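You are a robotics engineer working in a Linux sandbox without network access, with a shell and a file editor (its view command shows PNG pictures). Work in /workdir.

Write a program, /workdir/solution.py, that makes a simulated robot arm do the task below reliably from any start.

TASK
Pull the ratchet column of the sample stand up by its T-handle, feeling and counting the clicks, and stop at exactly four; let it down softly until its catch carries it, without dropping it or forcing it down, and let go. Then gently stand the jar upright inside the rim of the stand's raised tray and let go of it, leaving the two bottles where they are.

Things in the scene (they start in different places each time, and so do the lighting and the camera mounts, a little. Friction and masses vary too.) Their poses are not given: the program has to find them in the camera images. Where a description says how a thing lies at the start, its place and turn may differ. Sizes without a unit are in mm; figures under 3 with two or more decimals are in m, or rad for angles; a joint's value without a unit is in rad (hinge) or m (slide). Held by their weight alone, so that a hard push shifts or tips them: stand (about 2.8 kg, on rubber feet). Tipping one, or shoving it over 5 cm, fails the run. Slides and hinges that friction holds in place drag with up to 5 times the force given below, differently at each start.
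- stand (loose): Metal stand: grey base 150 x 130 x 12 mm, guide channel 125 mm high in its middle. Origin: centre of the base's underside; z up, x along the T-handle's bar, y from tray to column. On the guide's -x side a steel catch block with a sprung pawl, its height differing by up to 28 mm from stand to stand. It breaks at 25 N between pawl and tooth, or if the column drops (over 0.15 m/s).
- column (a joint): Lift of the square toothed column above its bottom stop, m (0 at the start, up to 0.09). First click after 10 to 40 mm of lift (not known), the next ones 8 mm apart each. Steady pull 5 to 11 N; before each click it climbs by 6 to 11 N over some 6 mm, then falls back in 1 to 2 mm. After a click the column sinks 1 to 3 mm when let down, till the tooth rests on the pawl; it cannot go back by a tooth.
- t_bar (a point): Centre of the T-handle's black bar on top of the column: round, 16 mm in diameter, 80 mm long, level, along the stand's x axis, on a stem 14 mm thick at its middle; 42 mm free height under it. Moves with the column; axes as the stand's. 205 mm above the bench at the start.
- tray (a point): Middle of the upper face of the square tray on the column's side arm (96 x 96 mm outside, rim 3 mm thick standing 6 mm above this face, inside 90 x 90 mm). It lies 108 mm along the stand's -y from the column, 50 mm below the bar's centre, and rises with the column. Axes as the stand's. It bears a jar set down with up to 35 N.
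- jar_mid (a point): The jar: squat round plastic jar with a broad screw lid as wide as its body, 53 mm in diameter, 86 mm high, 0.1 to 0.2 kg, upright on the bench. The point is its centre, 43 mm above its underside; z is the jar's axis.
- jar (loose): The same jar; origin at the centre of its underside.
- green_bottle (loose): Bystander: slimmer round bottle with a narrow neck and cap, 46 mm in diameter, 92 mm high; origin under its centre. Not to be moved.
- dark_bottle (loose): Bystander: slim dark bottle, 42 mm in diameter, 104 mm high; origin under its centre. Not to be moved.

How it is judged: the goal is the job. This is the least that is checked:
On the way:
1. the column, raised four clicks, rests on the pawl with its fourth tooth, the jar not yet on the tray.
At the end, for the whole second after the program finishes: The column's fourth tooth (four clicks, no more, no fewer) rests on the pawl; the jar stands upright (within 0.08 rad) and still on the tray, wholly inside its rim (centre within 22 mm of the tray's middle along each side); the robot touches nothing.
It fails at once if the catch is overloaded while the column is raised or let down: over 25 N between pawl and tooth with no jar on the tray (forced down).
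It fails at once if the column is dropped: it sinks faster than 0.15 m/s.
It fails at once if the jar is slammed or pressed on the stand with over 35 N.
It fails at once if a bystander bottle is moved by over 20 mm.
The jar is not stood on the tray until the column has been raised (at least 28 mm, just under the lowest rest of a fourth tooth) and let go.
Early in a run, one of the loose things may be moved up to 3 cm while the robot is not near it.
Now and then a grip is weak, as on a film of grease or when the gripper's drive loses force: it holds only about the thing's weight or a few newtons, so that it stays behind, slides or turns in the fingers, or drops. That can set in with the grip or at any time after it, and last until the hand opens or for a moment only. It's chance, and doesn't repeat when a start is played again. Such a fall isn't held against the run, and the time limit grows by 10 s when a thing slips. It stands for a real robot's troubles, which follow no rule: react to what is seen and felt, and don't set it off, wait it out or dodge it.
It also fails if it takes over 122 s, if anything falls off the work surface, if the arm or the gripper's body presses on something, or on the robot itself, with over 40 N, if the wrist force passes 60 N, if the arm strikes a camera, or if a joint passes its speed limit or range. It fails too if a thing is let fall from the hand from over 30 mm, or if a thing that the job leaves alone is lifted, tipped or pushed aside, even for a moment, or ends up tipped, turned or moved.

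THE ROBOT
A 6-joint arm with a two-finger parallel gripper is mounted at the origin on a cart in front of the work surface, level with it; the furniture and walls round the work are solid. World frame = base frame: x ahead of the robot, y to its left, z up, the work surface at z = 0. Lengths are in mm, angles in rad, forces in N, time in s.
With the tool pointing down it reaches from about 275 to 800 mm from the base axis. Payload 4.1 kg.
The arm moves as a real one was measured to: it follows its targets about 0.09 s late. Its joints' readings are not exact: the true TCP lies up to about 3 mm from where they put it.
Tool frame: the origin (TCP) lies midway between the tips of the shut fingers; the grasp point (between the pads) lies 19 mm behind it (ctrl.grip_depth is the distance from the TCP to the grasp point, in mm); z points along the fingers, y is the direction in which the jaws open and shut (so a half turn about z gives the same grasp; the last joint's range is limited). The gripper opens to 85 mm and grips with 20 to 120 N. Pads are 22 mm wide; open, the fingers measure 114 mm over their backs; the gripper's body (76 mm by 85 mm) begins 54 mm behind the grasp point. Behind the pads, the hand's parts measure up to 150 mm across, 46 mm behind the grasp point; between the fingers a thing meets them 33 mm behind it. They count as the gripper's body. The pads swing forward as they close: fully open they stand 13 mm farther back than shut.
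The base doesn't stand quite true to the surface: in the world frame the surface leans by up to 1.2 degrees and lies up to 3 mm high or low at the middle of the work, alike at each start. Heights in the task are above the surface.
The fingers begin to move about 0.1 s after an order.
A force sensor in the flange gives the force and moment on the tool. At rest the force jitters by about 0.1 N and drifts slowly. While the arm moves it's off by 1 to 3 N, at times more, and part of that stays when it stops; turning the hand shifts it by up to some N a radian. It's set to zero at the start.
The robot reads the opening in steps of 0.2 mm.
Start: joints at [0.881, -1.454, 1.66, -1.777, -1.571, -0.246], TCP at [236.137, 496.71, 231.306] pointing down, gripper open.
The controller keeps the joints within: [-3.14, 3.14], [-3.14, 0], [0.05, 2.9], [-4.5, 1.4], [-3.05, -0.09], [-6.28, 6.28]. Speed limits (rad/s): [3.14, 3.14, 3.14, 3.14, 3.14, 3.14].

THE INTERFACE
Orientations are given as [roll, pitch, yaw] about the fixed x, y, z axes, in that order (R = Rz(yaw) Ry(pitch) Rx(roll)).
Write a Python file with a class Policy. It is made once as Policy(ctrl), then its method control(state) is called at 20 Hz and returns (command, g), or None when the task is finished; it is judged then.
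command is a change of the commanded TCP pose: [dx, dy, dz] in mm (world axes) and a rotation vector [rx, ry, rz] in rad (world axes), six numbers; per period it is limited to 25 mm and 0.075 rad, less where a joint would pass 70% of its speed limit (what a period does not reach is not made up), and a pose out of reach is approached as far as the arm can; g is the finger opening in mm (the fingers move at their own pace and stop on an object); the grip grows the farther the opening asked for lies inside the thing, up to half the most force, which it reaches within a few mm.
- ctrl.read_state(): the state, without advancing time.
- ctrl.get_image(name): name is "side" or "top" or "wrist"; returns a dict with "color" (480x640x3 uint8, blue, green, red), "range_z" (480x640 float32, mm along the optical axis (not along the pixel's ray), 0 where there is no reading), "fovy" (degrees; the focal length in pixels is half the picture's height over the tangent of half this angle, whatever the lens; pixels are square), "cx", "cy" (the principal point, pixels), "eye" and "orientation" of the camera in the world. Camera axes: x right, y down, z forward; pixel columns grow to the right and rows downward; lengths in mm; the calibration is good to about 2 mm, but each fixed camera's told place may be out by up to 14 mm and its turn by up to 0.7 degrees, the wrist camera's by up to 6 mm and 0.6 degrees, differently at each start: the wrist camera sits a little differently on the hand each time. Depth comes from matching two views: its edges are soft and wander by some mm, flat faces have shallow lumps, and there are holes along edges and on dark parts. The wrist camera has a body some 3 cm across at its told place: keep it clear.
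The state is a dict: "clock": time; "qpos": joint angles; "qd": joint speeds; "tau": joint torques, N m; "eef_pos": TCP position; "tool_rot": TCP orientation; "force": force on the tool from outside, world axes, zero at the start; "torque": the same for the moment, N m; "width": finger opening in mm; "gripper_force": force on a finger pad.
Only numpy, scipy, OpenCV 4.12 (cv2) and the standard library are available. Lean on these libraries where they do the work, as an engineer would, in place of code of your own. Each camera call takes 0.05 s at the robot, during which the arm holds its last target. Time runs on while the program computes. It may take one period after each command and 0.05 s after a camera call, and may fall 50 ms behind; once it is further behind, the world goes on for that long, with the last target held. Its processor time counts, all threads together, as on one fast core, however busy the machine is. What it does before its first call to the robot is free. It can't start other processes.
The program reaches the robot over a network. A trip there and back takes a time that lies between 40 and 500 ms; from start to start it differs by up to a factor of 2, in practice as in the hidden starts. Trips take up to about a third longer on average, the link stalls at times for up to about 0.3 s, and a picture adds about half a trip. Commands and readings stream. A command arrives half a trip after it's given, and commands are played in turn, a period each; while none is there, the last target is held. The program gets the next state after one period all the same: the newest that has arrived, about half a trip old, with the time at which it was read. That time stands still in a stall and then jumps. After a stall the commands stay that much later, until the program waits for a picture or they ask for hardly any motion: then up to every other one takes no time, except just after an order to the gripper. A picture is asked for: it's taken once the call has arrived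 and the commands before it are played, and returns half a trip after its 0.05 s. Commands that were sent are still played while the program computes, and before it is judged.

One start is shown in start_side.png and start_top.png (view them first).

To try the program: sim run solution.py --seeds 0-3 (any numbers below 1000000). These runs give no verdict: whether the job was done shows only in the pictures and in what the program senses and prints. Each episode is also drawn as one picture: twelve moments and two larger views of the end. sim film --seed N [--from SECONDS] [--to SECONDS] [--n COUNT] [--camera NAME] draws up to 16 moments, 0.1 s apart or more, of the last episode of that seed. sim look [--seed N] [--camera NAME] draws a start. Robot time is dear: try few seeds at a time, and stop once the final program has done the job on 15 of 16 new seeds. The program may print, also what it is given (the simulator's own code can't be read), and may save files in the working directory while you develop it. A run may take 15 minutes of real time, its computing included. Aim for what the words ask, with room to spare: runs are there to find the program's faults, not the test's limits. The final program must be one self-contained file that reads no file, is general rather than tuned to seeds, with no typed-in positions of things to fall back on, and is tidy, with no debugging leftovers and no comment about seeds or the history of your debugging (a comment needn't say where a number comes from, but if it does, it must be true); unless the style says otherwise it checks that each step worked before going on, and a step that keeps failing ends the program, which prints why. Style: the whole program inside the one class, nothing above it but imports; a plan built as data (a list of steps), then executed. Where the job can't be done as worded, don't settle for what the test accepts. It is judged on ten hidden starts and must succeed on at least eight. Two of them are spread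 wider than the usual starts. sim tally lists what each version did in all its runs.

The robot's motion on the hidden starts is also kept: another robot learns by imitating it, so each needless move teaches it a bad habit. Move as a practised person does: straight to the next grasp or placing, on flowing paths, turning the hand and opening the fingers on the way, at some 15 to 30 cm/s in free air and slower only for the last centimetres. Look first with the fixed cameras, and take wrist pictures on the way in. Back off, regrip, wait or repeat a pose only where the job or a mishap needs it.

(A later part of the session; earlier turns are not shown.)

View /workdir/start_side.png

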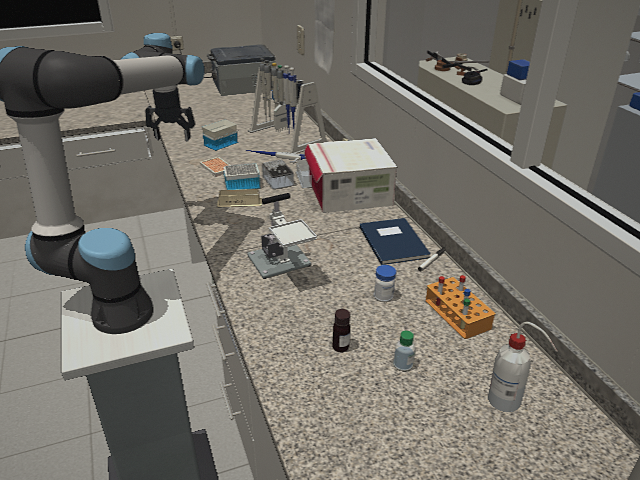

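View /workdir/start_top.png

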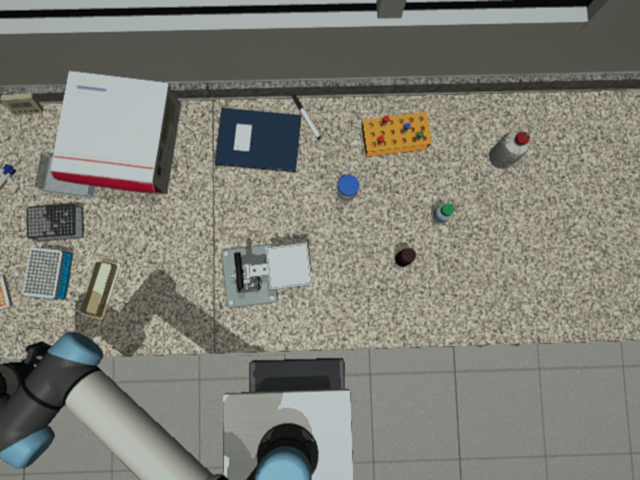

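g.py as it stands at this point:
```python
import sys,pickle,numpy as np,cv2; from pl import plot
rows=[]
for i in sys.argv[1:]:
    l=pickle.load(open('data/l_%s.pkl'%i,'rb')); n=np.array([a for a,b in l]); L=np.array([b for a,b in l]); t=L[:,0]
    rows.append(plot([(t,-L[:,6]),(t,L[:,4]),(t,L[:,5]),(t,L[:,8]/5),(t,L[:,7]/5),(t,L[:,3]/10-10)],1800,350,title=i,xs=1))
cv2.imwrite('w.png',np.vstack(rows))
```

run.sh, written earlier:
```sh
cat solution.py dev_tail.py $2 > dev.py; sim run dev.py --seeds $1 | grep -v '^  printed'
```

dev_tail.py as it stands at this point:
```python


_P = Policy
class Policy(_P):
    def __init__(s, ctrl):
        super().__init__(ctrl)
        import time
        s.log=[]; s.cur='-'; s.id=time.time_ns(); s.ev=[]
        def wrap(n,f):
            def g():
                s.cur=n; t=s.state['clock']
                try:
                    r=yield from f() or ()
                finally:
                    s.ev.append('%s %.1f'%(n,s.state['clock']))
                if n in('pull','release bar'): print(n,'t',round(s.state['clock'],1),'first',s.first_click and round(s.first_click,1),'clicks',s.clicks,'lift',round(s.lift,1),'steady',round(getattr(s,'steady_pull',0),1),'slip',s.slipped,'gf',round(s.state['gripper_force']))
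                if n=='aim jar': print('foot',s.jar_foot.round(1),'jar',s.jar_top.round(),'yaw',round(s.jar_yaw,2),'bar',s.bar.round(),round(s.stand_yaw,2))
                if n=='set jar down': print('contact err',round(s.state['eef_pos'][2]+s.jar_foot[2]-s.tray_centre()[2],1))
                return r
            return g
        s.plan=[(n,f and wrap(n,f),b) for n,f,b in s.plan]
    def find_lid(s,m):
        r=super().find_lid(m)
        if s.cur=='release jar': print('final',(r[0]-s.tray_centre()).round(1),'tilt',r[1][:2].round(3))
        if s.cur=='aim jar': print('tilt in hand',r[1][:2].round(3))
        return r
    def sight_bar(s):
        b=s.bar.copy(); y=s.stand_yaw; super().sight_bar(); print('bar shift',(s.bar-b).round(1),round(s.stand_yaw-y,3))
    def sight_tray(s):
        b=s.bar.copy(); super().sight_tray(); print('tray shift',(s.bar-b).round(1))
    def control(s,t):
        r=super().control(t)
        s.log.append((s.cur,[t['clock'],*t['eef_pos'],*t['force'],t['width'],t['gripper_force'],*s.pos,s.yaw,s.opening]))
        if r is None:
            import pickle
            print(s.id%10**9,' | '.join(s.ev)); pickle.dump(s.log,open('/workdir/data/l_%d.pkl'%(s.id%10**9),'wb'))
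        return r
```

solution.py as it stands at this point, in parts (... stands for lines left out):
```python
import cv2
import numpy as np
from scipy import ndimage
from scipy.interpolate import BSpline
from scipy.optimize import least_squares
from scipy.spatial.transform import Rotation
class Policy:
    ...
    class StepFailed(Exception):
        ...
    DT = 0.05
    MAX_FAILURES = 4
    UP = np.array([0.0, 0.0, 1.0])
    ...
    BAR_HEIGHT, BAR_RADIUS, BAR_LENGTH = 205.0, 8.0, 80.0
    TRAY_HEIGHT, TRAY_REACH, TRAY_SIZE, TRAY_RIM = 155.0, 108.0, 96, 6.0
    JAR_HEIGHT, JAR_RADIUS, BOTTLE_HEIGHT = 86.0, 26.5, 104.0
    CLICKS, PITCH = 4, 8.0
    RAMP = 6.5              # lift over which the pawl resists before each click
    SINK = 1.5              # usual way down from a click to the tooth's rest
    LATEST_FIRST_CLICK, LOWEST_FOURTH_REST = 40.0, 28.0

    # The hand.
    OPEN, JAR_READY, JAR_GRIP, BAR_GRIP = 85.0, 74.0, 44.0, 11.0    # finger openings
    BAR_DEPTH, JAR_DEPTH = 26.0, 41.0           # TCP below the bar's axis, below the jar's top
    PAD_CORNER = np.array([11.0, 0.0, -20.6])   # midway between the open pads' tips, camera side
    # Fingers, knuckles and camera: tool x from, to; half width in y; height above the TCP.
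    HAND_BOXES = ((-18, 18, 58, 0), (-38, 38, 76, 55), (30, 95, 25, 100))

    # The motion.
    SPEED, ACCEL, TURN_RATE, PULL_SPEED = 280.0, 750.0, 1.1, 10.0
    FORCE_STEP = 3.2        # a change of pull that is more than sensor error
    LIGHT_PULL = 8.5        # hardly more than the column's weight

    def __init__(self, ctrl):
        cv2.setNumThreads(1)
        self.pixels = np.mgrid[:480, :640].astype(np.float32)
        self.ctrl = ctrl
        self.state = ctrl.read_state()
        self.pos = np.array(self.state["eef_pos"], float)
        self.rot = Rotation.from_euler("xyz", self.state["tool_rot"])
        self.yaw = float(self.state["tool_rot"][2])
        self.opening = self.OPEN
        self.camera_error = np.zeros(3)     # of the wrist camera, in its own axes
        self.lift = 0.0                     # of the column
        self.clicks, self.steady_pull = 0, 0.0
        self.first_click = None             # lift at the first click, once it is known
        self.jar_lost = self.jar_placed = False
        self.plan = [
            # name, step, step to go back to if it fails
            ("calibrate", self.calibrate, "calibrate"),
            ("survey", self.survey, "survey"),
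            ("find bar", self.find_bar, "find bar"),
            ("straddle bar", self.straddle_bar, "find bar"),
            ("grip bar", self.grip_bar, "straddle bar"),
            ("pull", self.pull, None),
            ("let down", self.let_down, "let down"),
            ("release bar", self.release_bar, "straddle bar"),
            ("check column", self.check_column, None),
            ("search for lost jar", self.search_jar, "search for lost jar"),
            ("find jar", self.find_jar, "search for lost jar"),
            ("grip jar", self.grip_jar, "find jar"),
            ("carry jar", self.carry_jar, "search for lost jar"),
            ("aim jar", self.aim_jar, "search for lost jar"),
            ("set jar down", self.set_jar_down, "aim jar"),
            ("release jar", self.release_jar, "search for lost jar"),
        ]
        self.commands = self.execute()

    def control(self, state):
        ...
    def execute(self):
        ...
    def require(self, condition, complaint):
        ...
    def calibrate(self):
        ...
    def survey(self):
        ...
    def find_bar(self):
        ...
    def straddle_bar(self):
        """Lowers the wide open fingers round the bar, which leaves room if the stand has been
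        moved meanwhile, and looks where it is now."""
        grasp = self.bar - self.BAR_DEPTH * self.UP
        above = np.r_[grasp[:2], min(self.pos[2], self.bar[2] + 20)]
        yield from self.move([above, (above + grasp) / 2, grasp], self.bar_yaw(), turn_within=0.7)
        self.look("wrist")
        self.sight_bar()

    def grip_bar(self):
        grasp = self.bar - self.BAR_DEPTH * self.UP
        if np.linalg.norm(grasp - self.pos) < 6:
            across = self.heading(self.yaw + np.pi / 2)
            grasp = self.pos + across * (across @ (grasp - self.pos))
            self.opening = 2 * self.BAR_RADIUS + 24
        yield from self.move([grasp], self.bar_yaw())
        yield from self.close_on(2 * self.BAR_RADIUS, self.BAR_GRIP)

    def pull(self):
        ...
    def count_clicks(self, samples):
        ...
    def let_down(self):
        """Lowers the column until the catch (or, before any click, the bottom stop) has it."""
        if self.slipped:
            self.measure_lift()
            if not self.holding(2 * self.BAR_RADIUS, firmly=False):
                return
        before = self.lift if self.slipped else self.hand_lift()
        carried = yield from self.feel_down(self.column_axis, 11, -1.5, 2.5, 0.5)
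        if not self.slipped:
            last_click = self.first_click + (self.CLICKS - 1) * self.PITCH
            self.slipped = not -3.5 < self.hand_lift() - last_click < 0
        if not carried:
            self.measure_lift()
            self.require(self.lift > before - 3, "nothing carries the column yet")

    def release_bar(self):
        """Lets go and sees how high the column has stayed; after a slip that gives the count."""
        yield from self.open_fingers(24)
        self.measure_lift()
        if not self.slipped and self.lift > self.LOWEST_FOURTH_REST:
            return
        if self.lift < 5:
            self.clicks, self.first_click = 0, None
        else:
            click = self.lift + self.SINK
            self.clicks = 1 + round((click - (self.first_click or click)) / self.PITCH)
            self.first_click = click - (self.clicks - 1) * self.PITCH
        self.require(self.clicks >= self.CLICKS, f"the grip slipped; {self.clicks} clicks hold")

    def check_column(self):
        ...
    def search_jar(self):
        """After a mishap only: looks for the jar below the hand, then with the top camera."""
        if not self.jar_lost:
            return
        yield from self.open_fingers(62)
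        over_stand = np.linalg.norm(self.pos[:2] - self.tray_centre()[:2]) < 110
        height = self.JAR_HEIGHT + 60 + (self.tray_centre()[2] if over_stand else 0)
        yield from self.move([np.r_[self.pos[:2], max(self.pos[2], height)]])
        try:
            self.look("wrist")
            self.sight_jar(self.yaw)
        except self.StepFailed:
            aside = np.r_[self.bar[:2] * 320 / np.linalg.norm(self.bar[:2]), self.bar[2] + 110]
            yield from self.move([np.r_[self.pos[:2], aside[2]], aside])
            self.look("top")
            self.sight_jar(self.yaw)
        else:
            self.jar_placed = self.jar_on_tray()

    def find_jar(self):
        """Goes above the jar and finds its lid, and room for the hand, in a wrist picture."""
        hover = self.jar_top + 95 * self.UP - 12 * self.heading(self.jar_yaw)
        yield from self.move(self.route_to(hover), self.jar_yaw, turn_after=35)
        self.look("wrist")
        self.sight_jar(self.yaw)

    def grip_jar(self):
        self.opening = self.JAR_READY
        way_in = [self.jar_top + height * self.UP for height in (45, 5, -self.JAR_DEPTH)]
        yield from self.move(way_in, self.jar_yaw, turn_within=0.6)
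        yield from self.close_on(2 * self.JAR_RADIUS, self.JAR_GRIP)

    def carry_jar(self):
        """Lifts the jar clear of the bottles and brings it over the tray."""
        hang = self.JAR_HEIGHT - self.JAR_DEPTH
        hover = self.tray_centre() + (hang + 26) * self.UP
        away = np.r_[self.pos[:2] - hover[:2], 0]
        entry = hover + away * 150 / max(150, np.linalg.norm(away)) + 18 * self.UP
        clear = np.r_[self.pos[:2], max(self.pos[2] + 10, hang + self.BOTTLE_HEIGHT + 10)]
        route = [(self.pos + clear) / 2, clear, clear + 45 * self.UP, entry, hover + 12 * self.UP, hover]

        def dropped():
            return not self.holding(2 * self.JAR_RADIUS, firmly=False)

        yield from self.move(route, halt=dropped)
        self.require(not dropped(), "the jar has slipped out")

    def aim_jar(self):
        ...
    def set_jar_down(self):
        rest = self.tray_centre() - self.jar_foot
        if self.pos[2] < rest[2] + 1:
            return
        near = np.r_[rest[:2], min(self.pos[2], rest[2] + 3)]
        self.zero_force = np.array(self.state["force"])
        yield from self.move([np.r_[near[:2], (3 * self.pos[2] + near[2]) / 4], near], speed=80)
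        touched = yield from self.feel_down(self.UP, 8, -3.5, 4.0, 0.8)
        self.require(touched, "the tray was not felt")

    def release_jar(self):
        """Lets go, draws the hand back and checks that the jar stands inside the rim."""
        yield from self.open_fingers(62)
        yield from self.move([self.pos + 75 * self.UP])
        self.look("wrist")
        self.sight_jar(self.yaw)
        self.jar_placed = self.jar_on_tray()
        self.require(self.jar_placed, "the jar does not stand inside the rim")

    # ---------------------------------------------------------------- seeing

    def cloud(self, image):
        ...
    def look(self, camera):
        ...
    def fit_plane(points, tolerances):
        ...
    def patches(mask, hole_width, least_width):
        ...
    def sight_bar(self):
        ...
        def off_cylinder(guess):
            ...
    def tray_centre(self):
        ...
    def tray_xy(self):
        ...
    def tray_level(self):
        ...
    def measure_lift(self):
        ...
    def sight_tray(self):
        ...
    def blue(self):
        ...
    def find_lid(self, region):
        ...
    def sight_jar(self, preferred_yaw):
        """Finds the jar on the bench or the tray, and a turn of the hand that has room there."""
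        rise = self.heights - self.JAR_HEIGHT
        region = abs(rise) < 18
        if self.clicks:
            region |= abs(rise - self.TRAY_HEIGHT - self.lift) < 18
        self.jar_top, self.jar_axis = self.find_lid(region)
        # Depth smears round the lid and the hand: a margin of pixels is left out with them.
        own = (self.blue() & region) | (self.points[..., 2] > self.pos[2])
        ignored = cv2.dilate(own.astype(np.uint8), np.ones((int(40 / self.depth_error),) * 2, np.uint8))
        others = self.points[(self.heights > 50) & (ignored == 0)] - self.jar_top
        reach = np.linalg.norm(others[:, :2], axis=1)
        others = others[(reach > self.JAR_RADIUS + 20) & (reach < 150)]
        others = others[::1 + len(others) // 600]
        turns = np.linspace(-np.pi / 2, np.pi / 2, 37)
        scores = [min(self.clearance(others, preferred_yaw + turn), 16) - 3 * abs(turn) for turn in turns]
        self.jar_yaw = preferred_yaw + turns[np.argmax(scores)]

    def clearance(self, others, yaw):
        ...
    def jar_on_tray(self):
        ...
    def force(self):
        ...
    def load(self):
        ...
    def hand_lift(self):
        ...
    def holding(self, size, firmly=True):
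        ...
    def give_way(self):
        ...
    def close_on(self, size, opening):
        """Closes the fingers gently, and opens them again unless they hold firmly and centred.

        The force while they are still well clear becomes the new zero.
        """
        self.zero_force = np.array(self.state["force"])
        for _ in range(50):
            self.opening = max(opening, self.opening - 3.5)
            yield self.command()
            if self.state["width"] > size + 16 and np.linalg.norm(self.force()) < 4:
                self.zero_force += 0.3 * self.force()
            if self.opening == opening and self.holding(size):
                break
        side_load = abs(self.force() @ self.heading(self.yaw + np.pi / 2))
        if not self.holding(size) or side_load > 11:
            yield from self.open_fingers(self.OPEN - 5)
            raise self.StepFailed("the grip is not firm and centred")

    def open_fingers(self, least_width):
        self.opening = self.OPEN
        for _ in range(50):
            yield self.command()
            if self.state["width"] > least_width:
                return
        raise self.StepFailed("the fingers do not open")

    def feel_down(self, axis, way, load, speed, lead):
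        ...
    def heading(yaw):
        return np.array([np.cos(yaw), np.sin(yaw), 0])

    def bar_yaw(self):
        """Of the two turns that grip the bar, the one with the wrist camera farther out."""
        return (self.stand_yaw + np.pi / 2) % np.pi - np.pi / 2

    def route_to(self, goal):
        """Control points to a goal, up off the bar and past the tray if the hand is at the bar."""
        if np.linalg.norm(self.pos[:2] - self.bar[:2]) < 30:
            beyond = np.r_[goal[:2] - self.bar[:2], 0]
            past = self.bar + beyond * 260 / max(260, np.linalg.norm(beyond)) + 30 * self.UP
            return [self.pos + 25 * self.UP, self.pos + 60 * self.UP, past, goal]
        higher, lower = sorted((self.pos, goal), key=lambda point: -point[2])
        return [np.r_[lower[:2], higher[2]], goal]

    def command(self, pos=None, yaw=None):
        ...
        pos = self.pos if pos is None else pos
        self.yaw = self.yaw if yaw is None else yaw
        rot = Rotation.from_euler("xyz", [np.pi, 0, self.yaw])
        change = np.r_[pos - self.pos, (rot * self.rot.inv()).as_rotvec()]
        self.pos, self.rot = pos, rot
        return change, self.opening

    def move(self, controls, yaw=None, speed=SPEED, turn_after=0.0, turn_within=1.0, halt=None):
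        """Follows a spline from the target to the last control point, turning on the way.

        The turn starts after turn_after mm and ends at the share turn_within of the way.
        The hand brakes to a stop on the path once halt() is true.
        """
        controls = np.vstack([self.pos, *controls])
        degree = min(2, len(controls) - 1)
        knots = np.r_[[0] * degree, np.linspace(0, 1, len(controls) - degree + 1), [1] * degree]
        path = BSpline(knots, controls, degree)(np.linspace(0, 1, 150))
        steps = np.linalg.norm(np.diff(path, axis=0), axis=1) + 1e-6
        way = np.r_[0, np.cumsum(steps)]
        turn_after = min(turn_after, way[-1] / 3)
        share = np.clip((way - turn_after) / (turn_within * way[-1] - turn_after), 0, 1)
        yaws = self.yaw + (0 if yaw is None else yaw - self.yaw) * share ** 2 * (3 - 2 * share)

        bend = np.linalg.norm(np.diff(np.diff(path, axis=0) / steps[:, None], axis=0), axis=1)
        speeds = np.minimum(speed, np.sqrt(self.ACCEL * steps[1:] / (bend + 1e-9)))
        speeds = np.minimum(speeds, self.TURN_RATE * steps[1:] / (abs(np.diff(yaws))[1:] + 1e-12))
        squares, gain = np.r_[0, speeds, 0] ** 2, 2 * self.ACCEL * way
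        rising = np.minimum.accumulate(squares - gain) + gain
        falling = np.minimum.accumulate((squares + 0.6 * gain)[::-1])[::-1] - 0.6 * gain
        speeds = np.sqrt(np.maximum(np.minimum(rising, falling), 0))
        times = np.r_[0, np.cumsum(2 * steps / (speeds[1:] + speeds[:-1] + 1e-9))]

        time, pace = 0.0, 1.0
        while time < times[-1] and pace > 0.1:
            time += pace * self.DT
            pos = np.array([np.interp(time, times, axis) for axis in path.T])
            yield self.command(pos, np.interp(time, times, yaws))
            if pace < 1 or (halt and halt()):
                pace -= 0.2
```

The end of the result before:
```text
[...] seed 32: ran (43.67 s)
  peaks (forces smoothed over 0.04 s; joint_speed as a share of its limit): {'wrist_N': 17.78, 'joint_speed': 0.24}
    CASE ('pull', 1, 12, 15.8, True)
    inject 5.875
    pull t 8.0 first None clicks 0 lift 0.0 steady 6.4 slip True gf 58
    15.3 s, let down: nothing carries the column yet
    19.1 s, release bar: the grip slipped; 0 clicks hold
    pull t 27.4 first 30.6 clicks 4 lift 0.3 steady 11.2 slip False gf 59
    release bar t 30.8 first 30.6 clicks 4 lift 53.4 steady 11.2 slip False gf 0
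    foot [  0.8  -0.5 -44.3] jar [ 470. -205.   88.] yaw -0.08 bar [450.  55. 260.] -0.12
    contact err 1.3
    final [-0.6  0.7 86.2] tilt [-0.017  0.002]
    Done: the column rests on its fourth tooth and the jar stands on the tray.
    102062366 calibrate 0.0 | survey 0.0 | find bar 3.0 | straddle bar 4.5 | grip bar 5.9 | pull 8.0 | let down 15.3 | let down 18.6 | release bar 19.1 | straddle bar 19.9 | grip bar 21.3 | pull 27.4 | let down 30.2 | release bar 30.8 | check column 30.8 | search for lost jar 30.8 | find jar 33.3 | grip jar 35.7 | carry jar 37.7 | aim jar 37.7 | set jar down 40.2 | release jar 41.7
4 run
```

```bash
cd /workdir; python3 g.py 59073442 102062366 108225971; ls -t pics | head -4
```

View /workdir/w.png

```text
film_47_32.png
film_47_31.png
film_47_30.png
film_47_13.png
```

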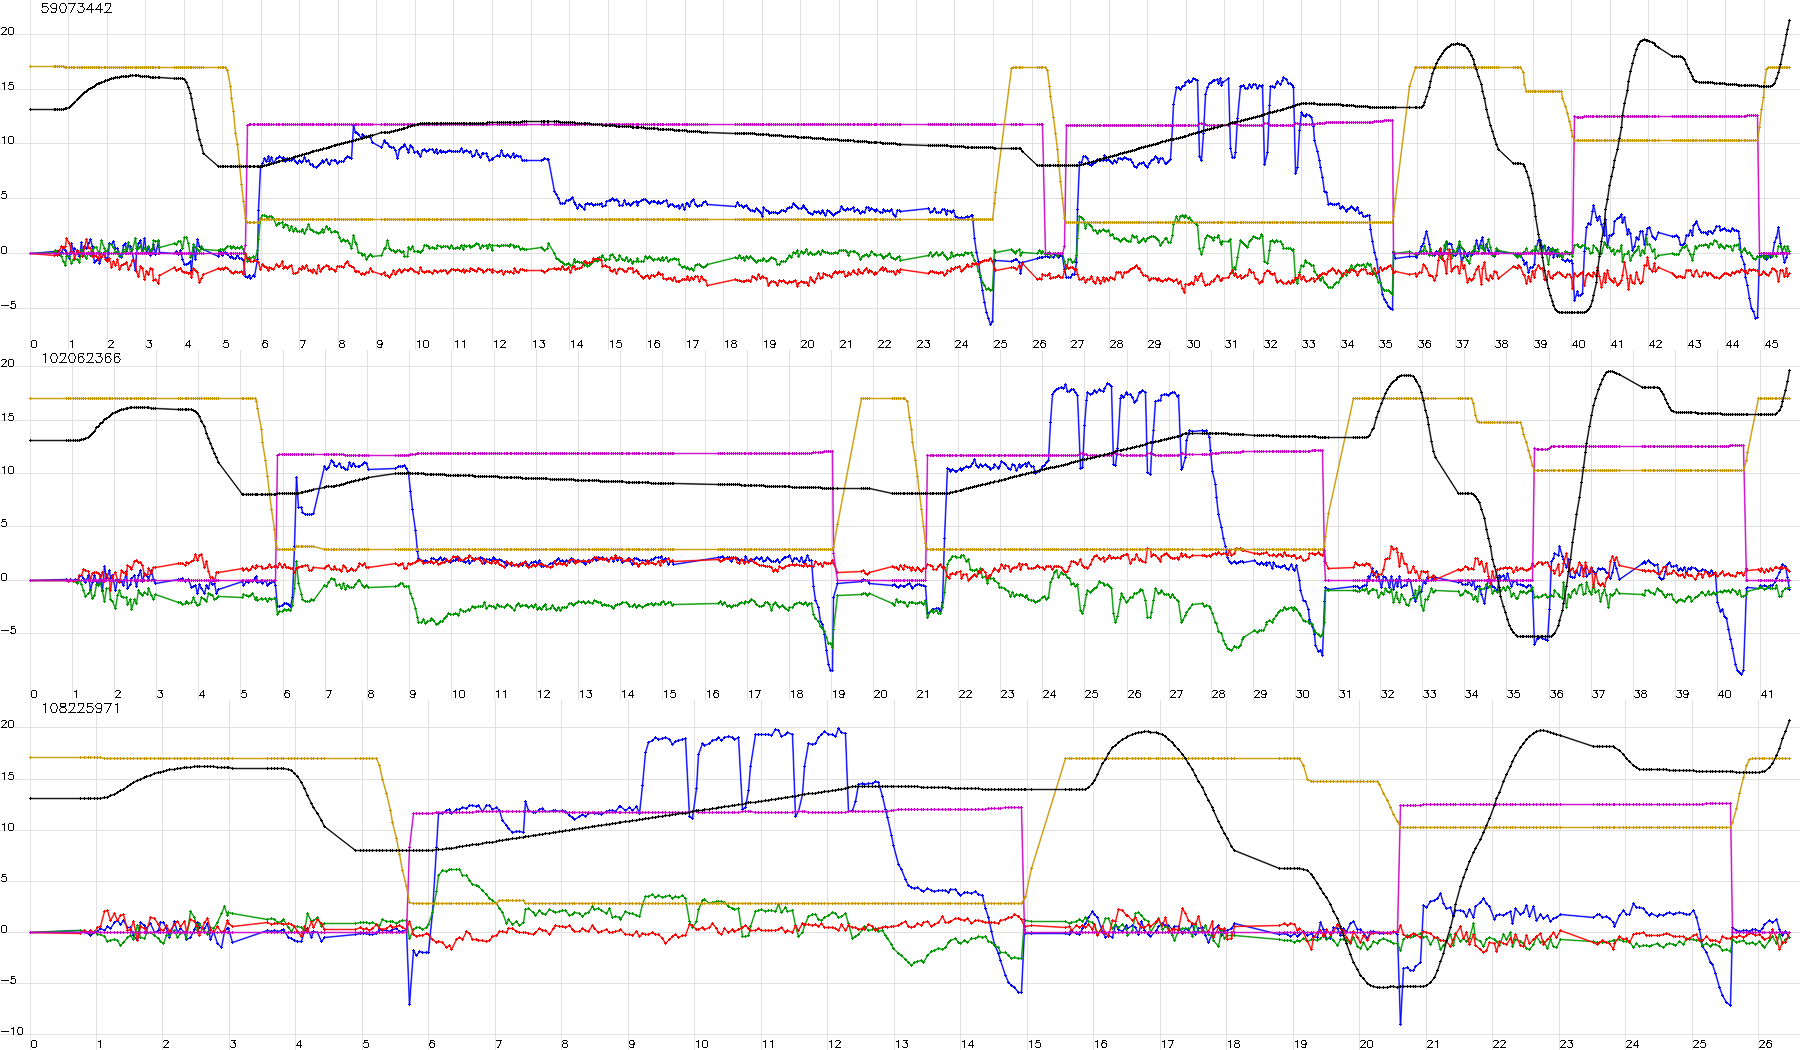

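```bash
cd /workdir; python3 - <<'E'
s=open('solution.py').read()
a=s.index("        if self.slipped:\n            self.measure_lift()"); b=s.index("    def release_bar")
s=s[:a]+'''        if not self.slipped:
            yield from self.feel_down(self.column_axis, 9, -1.5, 2.5, 0.5)
            last_click = self.first_click + (self.CLICKS - 1) * self.PITCH
            self.slipped = not -3.5 < self.hand_lift() - last_click < 0
        before = np.inf
        while self.slipped and self.load() > -1.5 and self.holding(2 * self.BAR_RADIUS, firmly=False):
            # A weak grip may not pass on the catch's push, so the camera has to tell.
            self.measure_lift()
            if self.lift > before - 3:
                break
            before = self.lift
            yield from self.feel_down(self.column_axis, 9, -1.5, 2.5, 0.5)

'''+s[b:]
s=s.replace('("let down", self.let_down, "let down")','("let down", self.let_down, "let down")')
open('solution.py','w').write(s)
E
bash run.sh 40-47 | grep -v -e drawn -e 'tilt in' -e 'tray shift'
```

```text
seed 40: ran (27.62 s)
  peaks (forces smoothed over 0.04 s; joint_speed as a share of its limit): {'wrist_N': 17.65, 'joint_speed': 0.19}
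    bar shift [16.8 13.5 -0.1] -0.01
    bar shift [ 0.8 -0.9 -0.3] 0.016
    pull t 11.6 first 30.6 clicks 4 lift 0.0 steady 10.6 slip False gf 59
    release bar t 14.1 first 30.6 clicks 4 lift 53.0 steady 10.6 slip False gf 0
    foot [ -0.4   1.2 -44.9] jar [ 501. -450.   87.] yaw -0.3 bar [521.  75. 258.] -0.29
    contact err 0.9
    final [ 0.4 -1.8 86.2] tilt [ 0.001 -0.03 ]
    Done: the column rests on its fourth tooth and the jar stands on the tray.
    883276963 calibrate 0.0 | survey 0.0 | find bar 3.0 | straddle bar 4.3 | grip bar 5.5 | pull 11.6 | let down 13.7 | release bar 14.1 | check column 14.1 | search for lost jar 14.1 | find jar 17.4 | grip jar 19.5 | carry jar 22.3 | aim jar 22.3 | set jar down 24.6 | release jar 25.8
seed 41: ran (30.54 s)
  peaks (forces smoothed over 0.04 s; joint_speed as a share of its limit): {'wrist_N': 18.24, 'joint_speed': 0.22}
    bar shift [14.8 -1.3  0.5] -0.059
    bar shift [ 1.8  0.5 -0.1] 0.004
    5.7 s, grip bar: the grip is not firm and centred
    bar shift [26.   0.1 -0.4] -0.004
    pull t 14.7 first 34.7 clicks 4 lift 0.0 steady 9.4 slip False gf 59
    release bar t 16.9 first 34.7 clicks 4 lift 57.3 steady 9.4 slip False gf 0
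    foot [  0.1  -2.8 -45.7] jar [ 527. -184.   87.] yaw 0.29 bar [523. 226. 264.] 0.23
    contact err -0.8
    final [ 0.2  2.6 85.2] tilt [-0.004  0.023]
    Done: the column rests on its fourth tooth and the jar stands on the tray.
    978982110 calibrate 0.0 | survey 0.0 | find bar 2.4 | straddle bar 3.7 | grip bar 5.7 | straddle bar 5.8 | grip bar 8.1 | pull 14.7 | let down 16.5 | release bar 16.9 | check column 16.9 | search for lost jar 16.9 | find jar 19.9 | grip jar 22.1 | carry jar 24.5 | aim jar 24.5 | set jar down 27.5 | release jar 28.7
seed 42: ran (32.79 s)
  peaks (forces smoothed over 0.04 s; joint_speed as a share of its limit): {'wrist_N': 17.48, 'joint_speed': 0.2}
    bar shift [-0.4 11.6  0.6] -0.034
    bar shift [-26.4   7.5   0.1] -0.006
    pull t 11.3 first 13.7 clicks 4 lift 0.0 steady 9.3 slip False gf 59
    release bar t 13.8 first 13.7 clicks 4 lift 36.9 steady 9.3 slip False gf 0
    20.1 s, carry jar: the jar has slipped out
    foot [ -0.4  -0.8 -45. ] jar [ 490. -382.   88.] yaw -0.42 bar [501. 100. 243.] 0.15
    contact err -0.2
    final [-0.1  0.8 85.6] tilt [-0.017  0.007]
    Done: the column rests on its fourth tooth and the jar stands on the tray.
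    938519260 calibrate 0.0 | survey 0.0 | find bar 3.1 | straddle bar 4.4 | grip bar 6.8 | pull 11.3 | let down 13.3 | release bar 13.8 | check column 13.8 | search for lost jar 13.8 | find jar 17.0 | grip jar 19.2 | carry jar 20.1 | search for lost jar 20.8 | find jar 21.6 | grip jar 23.9 | carry jar 26.6 | aim jar 26.6 | set jar down 29.7 | release jar 30.9
seed 43: ran (27.49 s)
  peaks (forces smoothed over 0.04 s; joint_speed as a share of its limit): {'wrist_N': 17.58, 'joint_speed': 0.31}
    bar shift [  8.7 -25.    1. ] -0.043
    bar shift [-0.4 -0.1 -0.4] -0.013
    pull t 11.8 first 27.7 clicks 4 lift 0.0 steady 10.1 slip False gf 59
    release bar t 14.2 first 27.7 clicks 4 lift 49.9 steady 10.1 slip False gf 0
    foot [ -1.7  -1.8 -45.5] jar [ 509. -218.   87.] yaw -1.28 bar [510. -12. 257.] 0.24
    contact err -0.4
    final [ 1.4  2.  85.2] tilt [0.015 0.028]
    Done: the column rests on its fourth tooth and the jar stands on the tray.
    883608560 calibrate 0.0 | survey 0.0 | find bar 3.3 | straddle bar 4.7 | grip bar 6.0 | pull 11.8 | let down 13.7 | release bar 14.2 | check column 14.2 | search for lost jar 14.2 | find jar 17.0 | grip jar 19.4 | carry jar 21.1 | aim jar 21.1 | set jar down 24.4 | release jar 25.6
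seed 44: ran (31.32 s)
  peaks (forces smoothed over 0.04 s; joint_speed as a share of its limit): {'wrist_N': 17.73, 'joint_speed': 0.24}
    bar shift [-26.7 -10.9   1.8] -0.054
    bar shift [ 0.7  0.6 -0.3] -0.003
    pull t 10.7 first 15.8 clicks 4 lift 0.0 steady 11.3 slip False gf 59
    release bar t 13.2 first 15.8 clicks 4 lift 38.1 steady 11.3 slip False gf 0
    18.8 s, carry jar: the jar has slipped out
    foot [ -2.7  -0.6 -45.9] jar [ 484. -301.   88.] yaw 0.65 bar [478. -25. 245.] 0.33
    contact err -1.0
    final [ 3.4  1.  85.4] tilt [0.04  0.009]
    Done: the column rests on its fourth tooth and the jar stands on the tray.
    584854954 calibrate 0.0 | survey 0.0 | find bar 3.3 | straddle bar 4.6 | grip bar 6.0 | pull 10.7 | let down 12.8 | release bar 13.2 | check column 13.2 | search for lost jar 13.2 | find jar 15.8 | grip jar 17.9 | carry jar 18.8 | search for lost jar 19.3 | find jar 20.5 | grip jar 22.8 | carry jar 24.8 | aim jar 24.8 | set jar down 28.2 | release jar 29.4
seed 45: ran (26.29 s)
  peaks (forces smoothed over 0.04 s; joint_speed as a share of its limit): {'wrist_N': 17.17, 'joint_speed': 0.26}
    bar shift [-7.8  9.7  0.9] -0.042
    bar shift [ 0.5  0.3 -0.1] -0.004
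    pull t 11.2 first 25.2 clicks 4 lift 0.0 steady 10.3 slip False gf 59
    release bar t 13.5 first 25.2 clicks 4 lift 48.0 steady 10.3 slip False gf 0
    foot [  0.7  -0.9 -45.7] jar [ 356. -268.   89.] yaw 0.27 bar [508.  25. 255.] 0.23
    contact err -0.8
    final [-0.4  0.4 85.1] tilt [-0.015  0.008]
    Done: the column rests on its fourth tooth and the jar stands on the tray.
    426789809 calibrate 0.0 | survey 0.0 | find bar 3.2 | straddle bar 4.4 | grip bar 5.6 | pull 11.2 | let down 13.1 | release bar 13.5 | check column 13.5 | search for lost jar 13.5 | find jar 16.1 | grip jar 18.1 | carry jar 20.4 | aim jar 20.4 | set jar down 23.3 | release jar 24.5
seed 46: ran (27.9 s)
  peaks (forces smoothed over 0.04 s; joint_speed as a share of its limit): {'wrist_N': 17.52, 'joint_speed': 0.21}
    bar shift [2.1 6.7 0. ] -0.034
    bar shift [-0.1 -0.7 -0.2] 0.006
    pull t 12.3 first 37.3 clicks 4 lift 0.0 steady 11.2 slip False gf 59
    release bar t 14.9 first 37.3 clicks 4 lift 59.8 steady 11.2 slip False gf 0
    foot [ -0.4   2.1 -46. ] jar [ 532. -237.   87.] yaw 0.12 bar [573. 104. 265.] 0.09
    contact err -0.0
    final [ 0.3 -1.5 86.2] tilt [-0.01  -0.026]
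    Done: the column rests on its fourth tooth and the jar stands on the tray.
    472396676 calibrate 0.0 | survey 0.0 | find bar 3.0 | straddle bar 4.3 | grip bar 5.5 | pull 12.3 | let down 14.4 | release bar 14.9 | check column 14.9 | search for lost jar 14.9 | find jar 17.6 | grip jar 19.9 | carry jar 22.1 | aim jar 22.1 | set jar down 24.9 | release jar 26.1
seed 47: ran (31.2 s)
  peaks (forces smoothed over 0.04 s; joint_speed as a share of its limit): {'wrist_N': 18.6, 'joint_speed': 0.33}
    bar shift [-11.   -8.6  -0.4] -0.01
    bar shift [ 0.4  0.4 -0.2] 0.004
    pull t 12.9 first 38.5 clicks 4 lift 0.0 steady 11.9 slip False gf 59
    release bar t 15.8 first 38.5 clicks 4 lift 60.9 steady 11.9 slip False gf 0
    foot [ -2.5  -1.6 -45.2] jar [ 440. -342.   88.] yaw -1.66 bar [603. 146. 267.] -0.27
    contact err -0.8
    final [ 2.3  1.8 84.7] tilt [0.034 0.01 ]
    Done: the column rests on its fourth tooth and the jar stands on the tray.
    707405059 calibrate 0.0 | survey 0.0 | find bar 3.2 | straddle bar 4.5 | grip bar 5.9 | pull 12.9 | let down 15.2 | release bar 15.8 | check column 15.8 | search for lost jar 15.8 | find jar 19.0 | grip jar 21.5 | carry jar 24.3 | aim jar 24.3 | set jar down 27.9 | release jar 29.2
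8 run
```

```bash
cd /workdir; python3 g.py 978982110 938519260 584854954 883608560; sim film --seed 41 --from 3.6 --to 6.6 --n 16 --camera wrist; sim film --seed 43 --from 15 --to 24 --n 16 --camera side
```

View /workdir/w.png

View /workdir/pics/part_6_41.png

View /workdir/pics/part_7_43.png

```text
picture: /workdir/pics/part_6_41.png
picture: /workdir/pics/part_7_43.png
```

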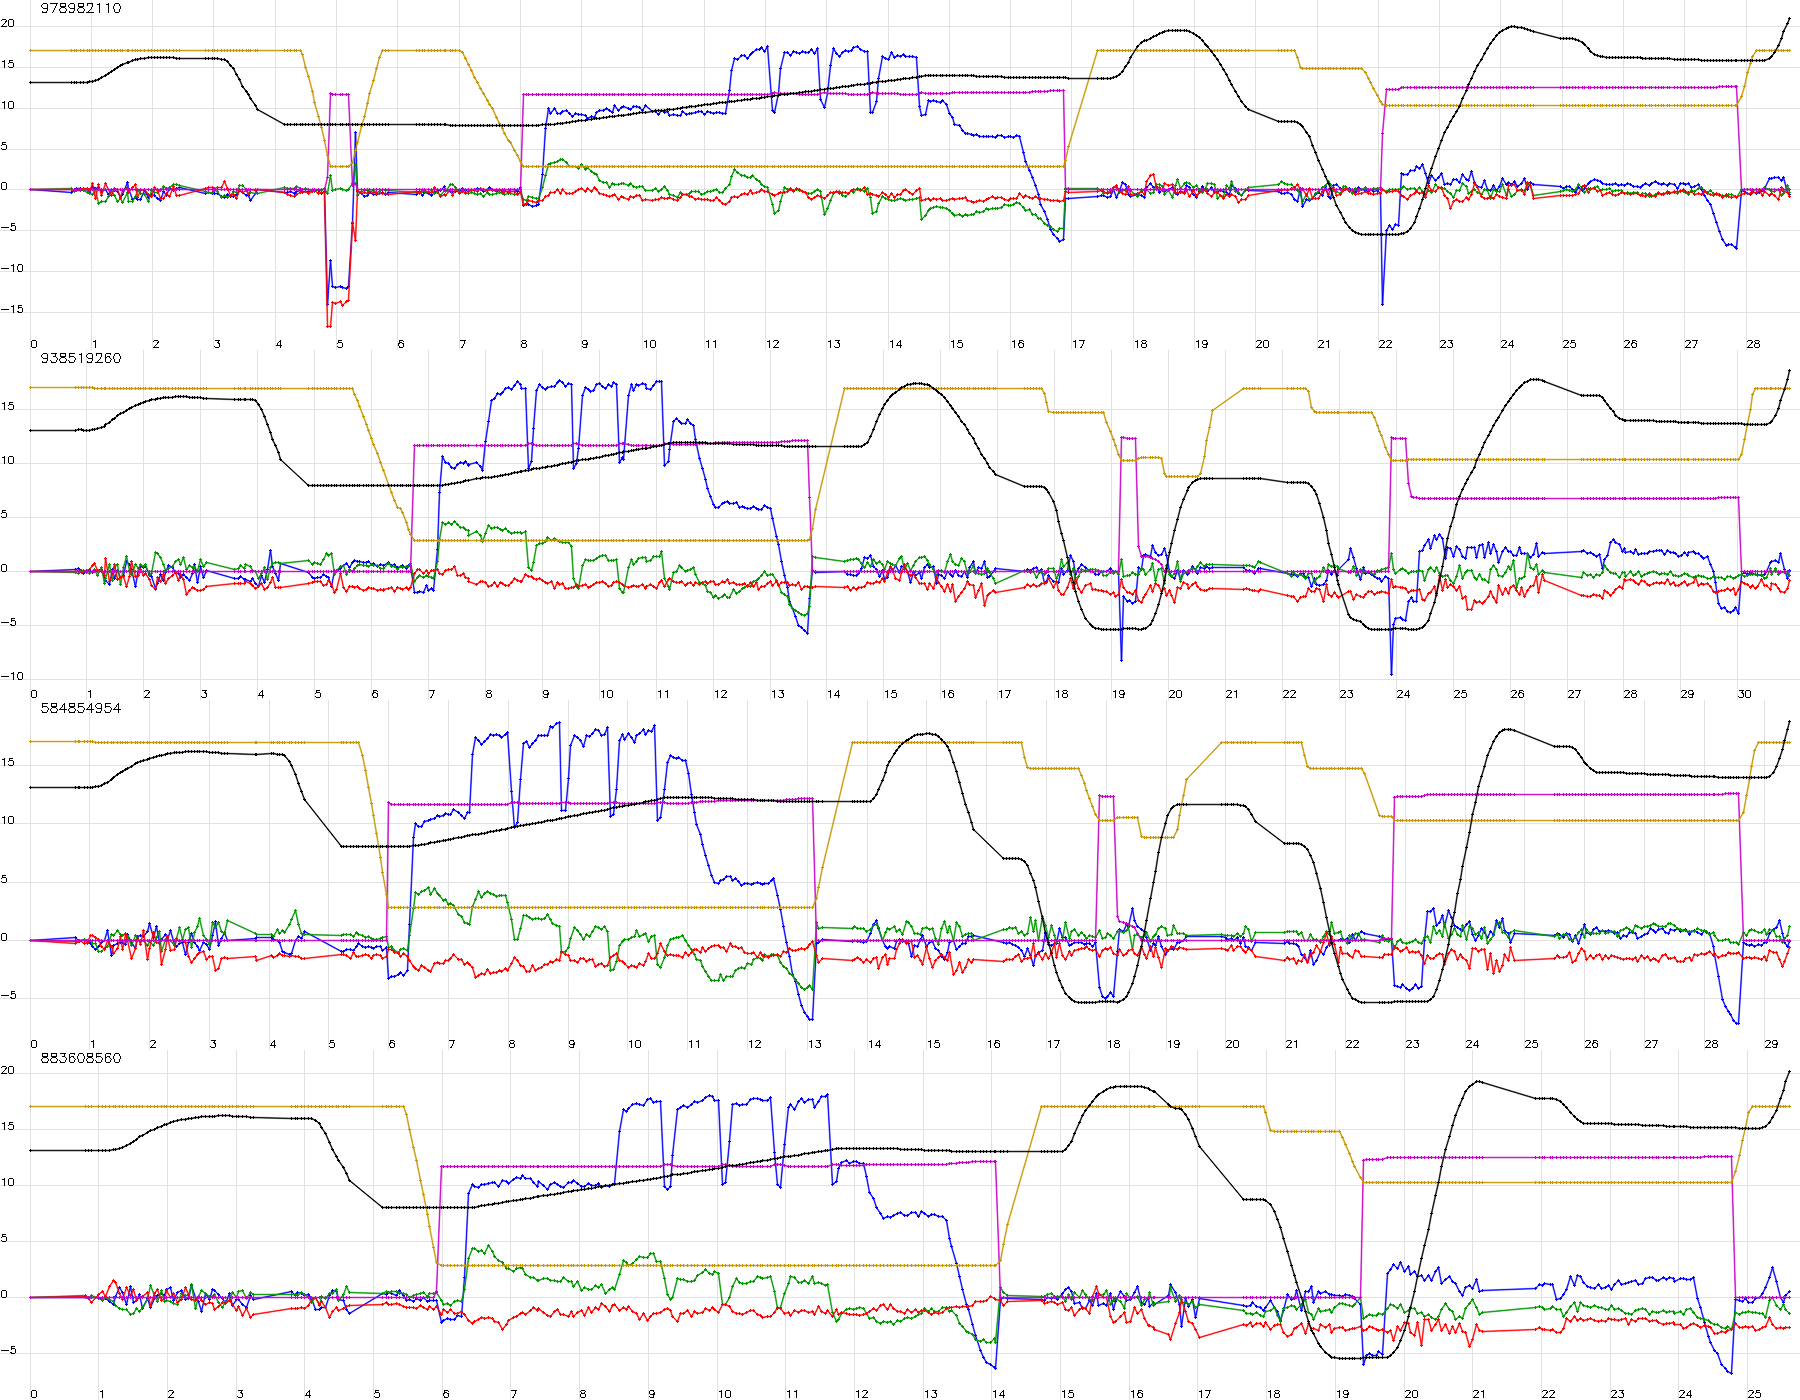

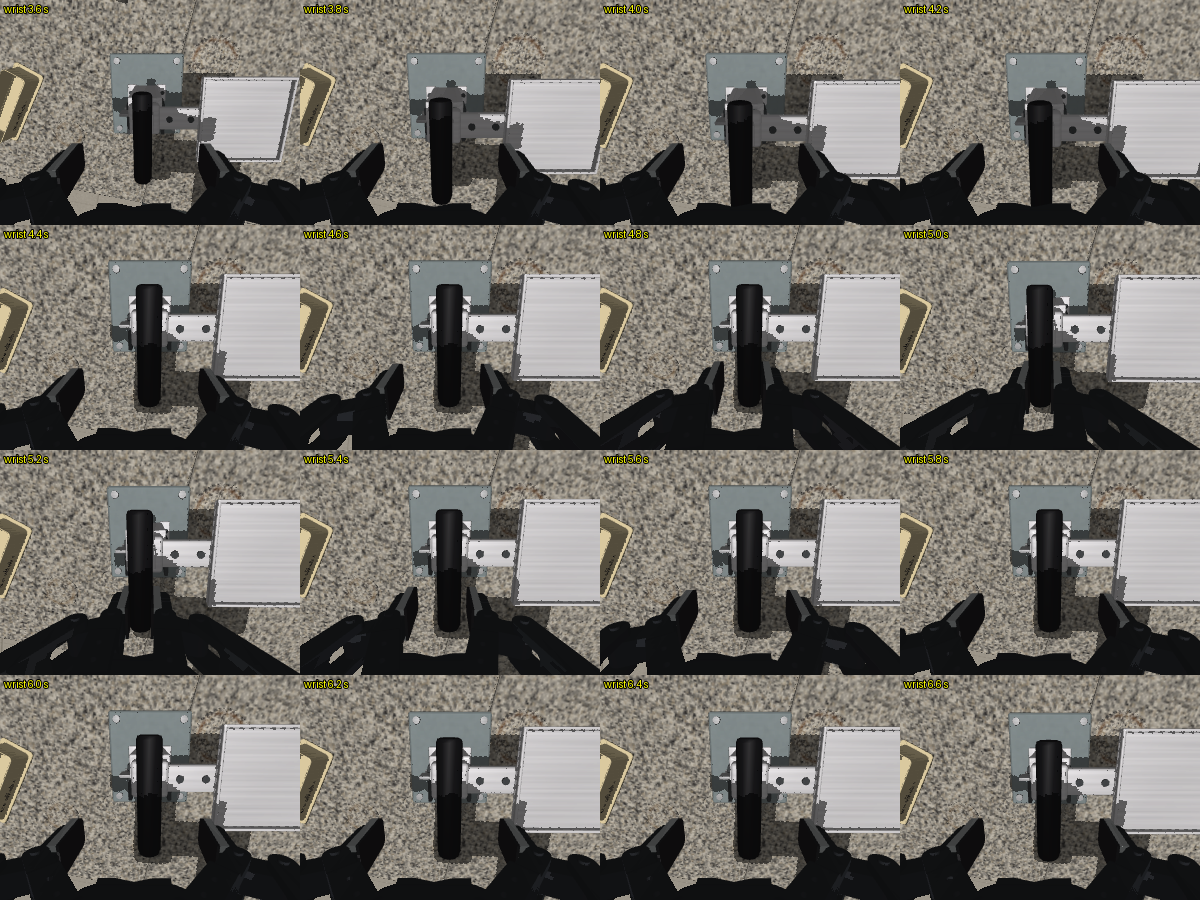

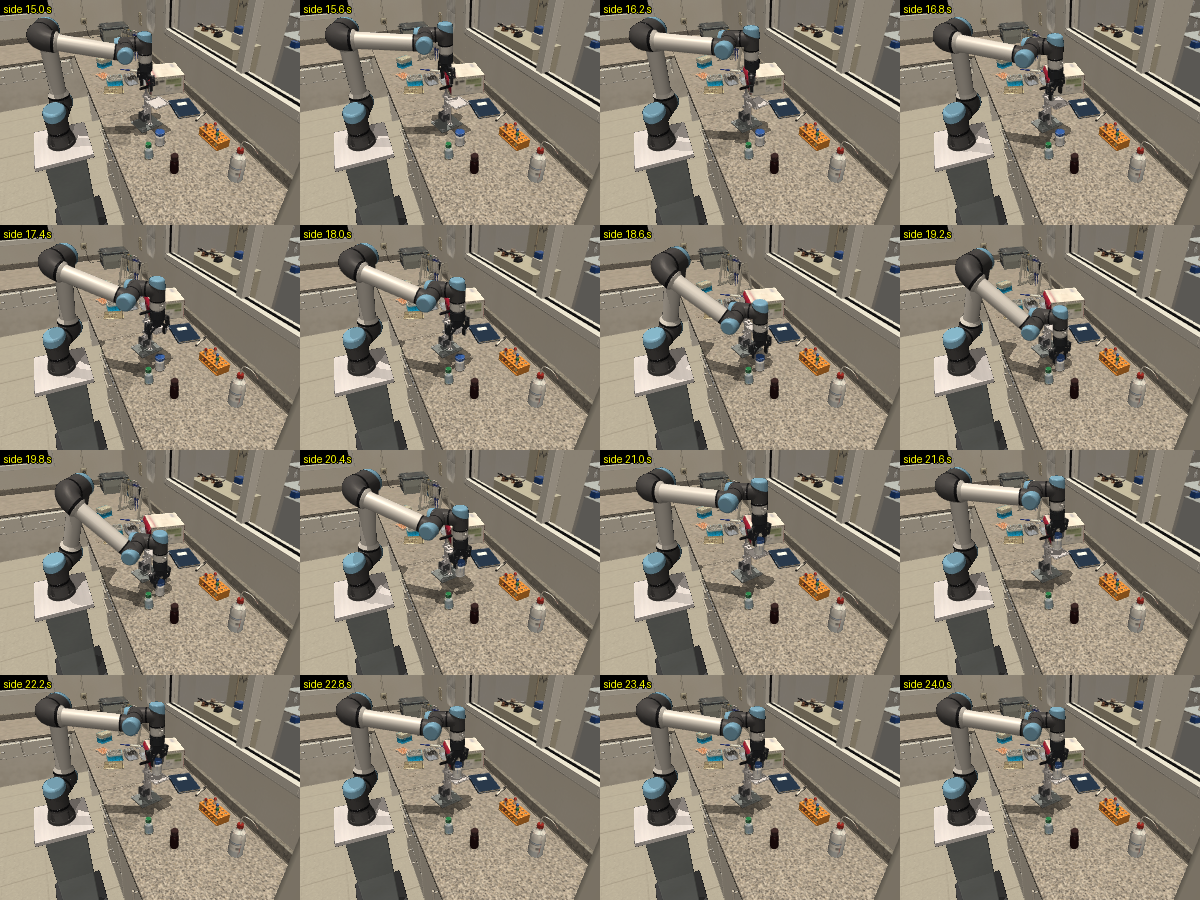

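```bash
cd /workdir; python3 - <<'E'
s=open('solution.py').read()
def rep(a,b):
    global s
    assert s.count(a)==1,a
    s=s.replace(a,b)
rep('''    # Fingers, knuckles and camera: tool x from, to; half width in y; height above the TCP.
    HAND_BOXES = ((-18, 18, 58, 0), (-38, 38, 76, 55), (30, 95, 25, 100))''','''    # Fingers, knuckles, body and camera: tool x from, to; half width in y; height above the TCP.
    HAND_BOXES = ((-18, 18, 58, 0), (-22, 22, 76, 55), (-43, 43, 45, 60), (30, 95, 25, 100))''')
rep('''        hover = self.jar_top + 95 * self.UP - 12 * self.heading(self.jar_yaw)
''','''        hover = self.jar_top + 95 * self.UP - 12 * self.heading(self.jar_yaw)
        hover[2] = max(hover[2], self.free_height(hover))
''')
rep('''        way_in = [self.jar_top + height * self.UP for height in (45, 5, -self.JAR_DEPTH)]
        yield from self.move(way_in, self.jar_yaw, turn_within=0.6)
''','''        grasp = self.jar_top - self.JAR_DEPTH * self.UP
        lined_up = min(self.pos[2], max(self.jar_top[2] + 25, self.free_height(grasp) - 25))
        way_in = [np.r_[grasp[:2], z] for z in ((self.pos[2] + lined_up) / 2, lined_up - 10, grasp[2])]
        yield from self.move(way_in, self.jar_yaw, turn_ends_before=lined_up - grasp[2])
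''')
rep('''        clear = np.r_[self.pos[:2], max(self.pos[2] + 10, hang + self.BOTTLE_HEIGHT + 10)]
        route = [(self.pos + clear) / 2, clear, clear + 45 * self.UP, entry, hover + 12 * self.UP, hover]
''','''        clear = hang + max(self.BOTTLE_HEIGHT + 10, self.free_height(self.pos) - 30)
        lifted = [np.r_[self.pos[:2], max(self.pos[2] + 10, z)] for z in (clear - 40, clear, clear + 40)]
        route = [*lifted, entry, hover + 12 * self.UP, hover]
''')
rep('''        over_stand = np.linalg.norm(self.pos[:2] - self.tray_centre()[:2]) < 110
        height = self.JAR_HEIGHT + 60 + (self.tray_centre()[2] if over_stand else 0)
        yield from self.move([np.r_[self.pos[:2], max(self.pos[2], height)]])
''','''        height = self.free_height(self.pos) + self.JAR_HEIGHT + 45
        yield from self.move([np.r_[self.pos[:2], max(self.pos[2], height)]])
''')
rep("self.bar_yaw(), turn_within=0.7)","self.bar_yaw(), turn_ends_before=25)")
rep('''turn_after=0.0, turn_within=1.0, halt=None):''','''turn_after=0.0, turn_ends_before=0.0, halt=None):''')
rep("The turn starts after turn_after mm and ends at the share turn_within of the way.","The turn starts after turn_after mm and ends turn_ends_before mm short of the goal.")
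rep('''        turn_after = min(turn_after, way[-1] / 3)
        share = np.clip((way - turn_after) / (turn_within * way[-1] - turn_after), 0, 1)
''','''        start = min(turn_after, way[-1] / 3)
        end = max(way[-1] - turn_ends_before, start + way[-1] / 8)
        share = np.clip((way - start) / (end - start), 0, 1)
''')
rep('''    def route_to(self, goal):''','''    def free_height(self, place):
        """The height above which the hand is clear of the tray at this place."""
        tray = self.tray_centre()
        return tray[2] + 15 if np.linalg.norm(place[:2] - tray[:2]) < 215 else 0.0

    def route_to(self, goal):''')
rep('''        others = others[::1 + len(others) // 600]
''','''        others = others[::1 + len(others) // 600]
        if self.clicks:         # the raised tray counts even where the hand hides it
            square = (np.mgrid[:9, :9, :1].reshape(3, -1).T - [4, 4, 0]) * self.TRAY_SIZE / 8
            tray = self.tray_centre() + Rotation.from_euler("z", self.stand_yaw).apply(square)
            others = np.vstack([others, tray - self.jar_top])
''')
a=s.index("        self.zero_force = np.array(self.state[\"force\"])\n        for _ in range(50):\n            self.opening = max"); b=s.index("    def open_fingers")
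s=s[:a]+'''        self.zero_force = np.array(self.state["force"])
        across = self.heading(self.yaw + np.pi / 2)
        for _ in range(50):
            self.opening = max(opening, self.opening - 3.5)
            yield self.command()
            clear = self.state["width"] > size + 8
            if abs(self.force() @ across) > (7 if clear else 11):
                break
            if self.state["width"] > size + 16:
                self.zero_force += 0.2 * np.clip(self.force(), -2, 2)
            if self.opening == opening and self.holding(size):
                return
        yield from self.open_fingers(self.OPEN - 5)
        raise self.StepFailed("the grip is not firm and centred")

'''+s[b:]
rep('''            grasp = self.pos + across * (across @ (grasp - self.pos))
            self.opening = 2 * self.BAR_RADIUS + 24
''','''            grasp = self.pos + across * (across @ (grasp - self.pos))
''')
rep("rest[2] + 3)]","rest[2] + 2.5)]")
open('solution.py','w').write(s)
E
cat > t_off.py <<'E'

_Q=Policy
class Policy(_Q):
    def sight_bar(s):
        super().sight_bar()
        if s.cur=='straddle bar' and not hasattr(s,'did'):
            s.did=1; s.bar=s.bar+s.heading(s.yaw+np.pi/2)*(25 if s.bar[1]>100 else -25)
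E
bash run.sh 43,41 t_off.py | grep -v -e drawn -e 'tilt in' -e 'tray shift'
```

```text
seed 43: ran (31.7 s)
  peaks (forces smoothed over 0.04 s; joint_speed as a share of its limit): {'wrist_N': 17.42, 'joint_speed': 0.28}
    bar shift [  8.7 -25.    1. ] -0.043
    bar shift [-0.4 -0.1 -0.4] -0.013
    6.9 s, grip bar: the grip is not firm and centred
    bar shift [-5.8 24.1  0. ] 0.012
    pull t 15.1 first 27.6 clicks 4 lift 0.0 steady 10.5 slip False gf 59
    release bar t 17.8 first 27.6 clicks 4 lift 49.9 steady 10.5 slip False gf 0
    foot [ -1.3  -1.7 -46.7] jar [ 510. -218.   87.] yaw -1.37 bar [508. -12. 257.] 0.25
    contact err -1.4
    final [ 0.6  1.8 85.3] tilt [0.015 0.03 ]
    Done: the column rests on its fourth tooth and the jar stands on the tray.
    399514544 calibrate 0.0 | survey 0.0 | find bar 3.3 | straddle bar 4.7 | grip bar 6.9 | straddle bar 7.0 | grip bar 9.3 | pull 15.1 | let down 17.3 | release bar 17.8 | check column 17.8 | search for lost jar 17.8 | find jar 20.5 | grip jar 23.1 | carry jar 25.3 | aim jar 25.3 | set jar down 28.6 | release jar 29.8
seed 41: ran (30.2 s)
  peaks (forces smoothed over 0.04 s; joint_speed as a share of its limit): {'wrist_N': 20.39, 'joint_speed': 0.21}
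    bar shift [14.8 -1.3  0.5] -0.059
    bar shift [ 1.8  0.5 -0.1] 0.004
    5.7 s, grip bar: the grip is not firm and centred
    bar shift [ 31.7 -24.1  -0.3] -0.014
    pull t 14.6 first 34.9 clicks 4 lift 0.0 steady 9.5 slip False gf 59
    release bar t 17.0 first 34.9 clicks 4 lift 57.3 steady 9.5 slip False gf 0
    foot [  0.5  -2.6 -45.5] jar [ 527. -184.   87.] yaw 0.29 bar [524. 227. 264.] 0.22
    contact err -0.6
    final [-0.1  2.9 85.2] tilt [-0.006  0.024]
    Done: the column rests on its fourth tooth and the jar stands on the tray.
    359027558 calibrate 0.0 | survey 0.0 | find bar 2.4 | straddle bar 3.7 | grip bar 5.7 | straddle bar 5.7 | grip bar 8.0 | pull 14.6 | let down 16.6 | release bar 17.0 | check column 17.0 | search for lost jar 17.0 | find jar 19.9 | grip jar 22.1 | carry jar 24.6 | aim jar 24.6 | set jar down 27.3 | release jar 28.4
2 run
```

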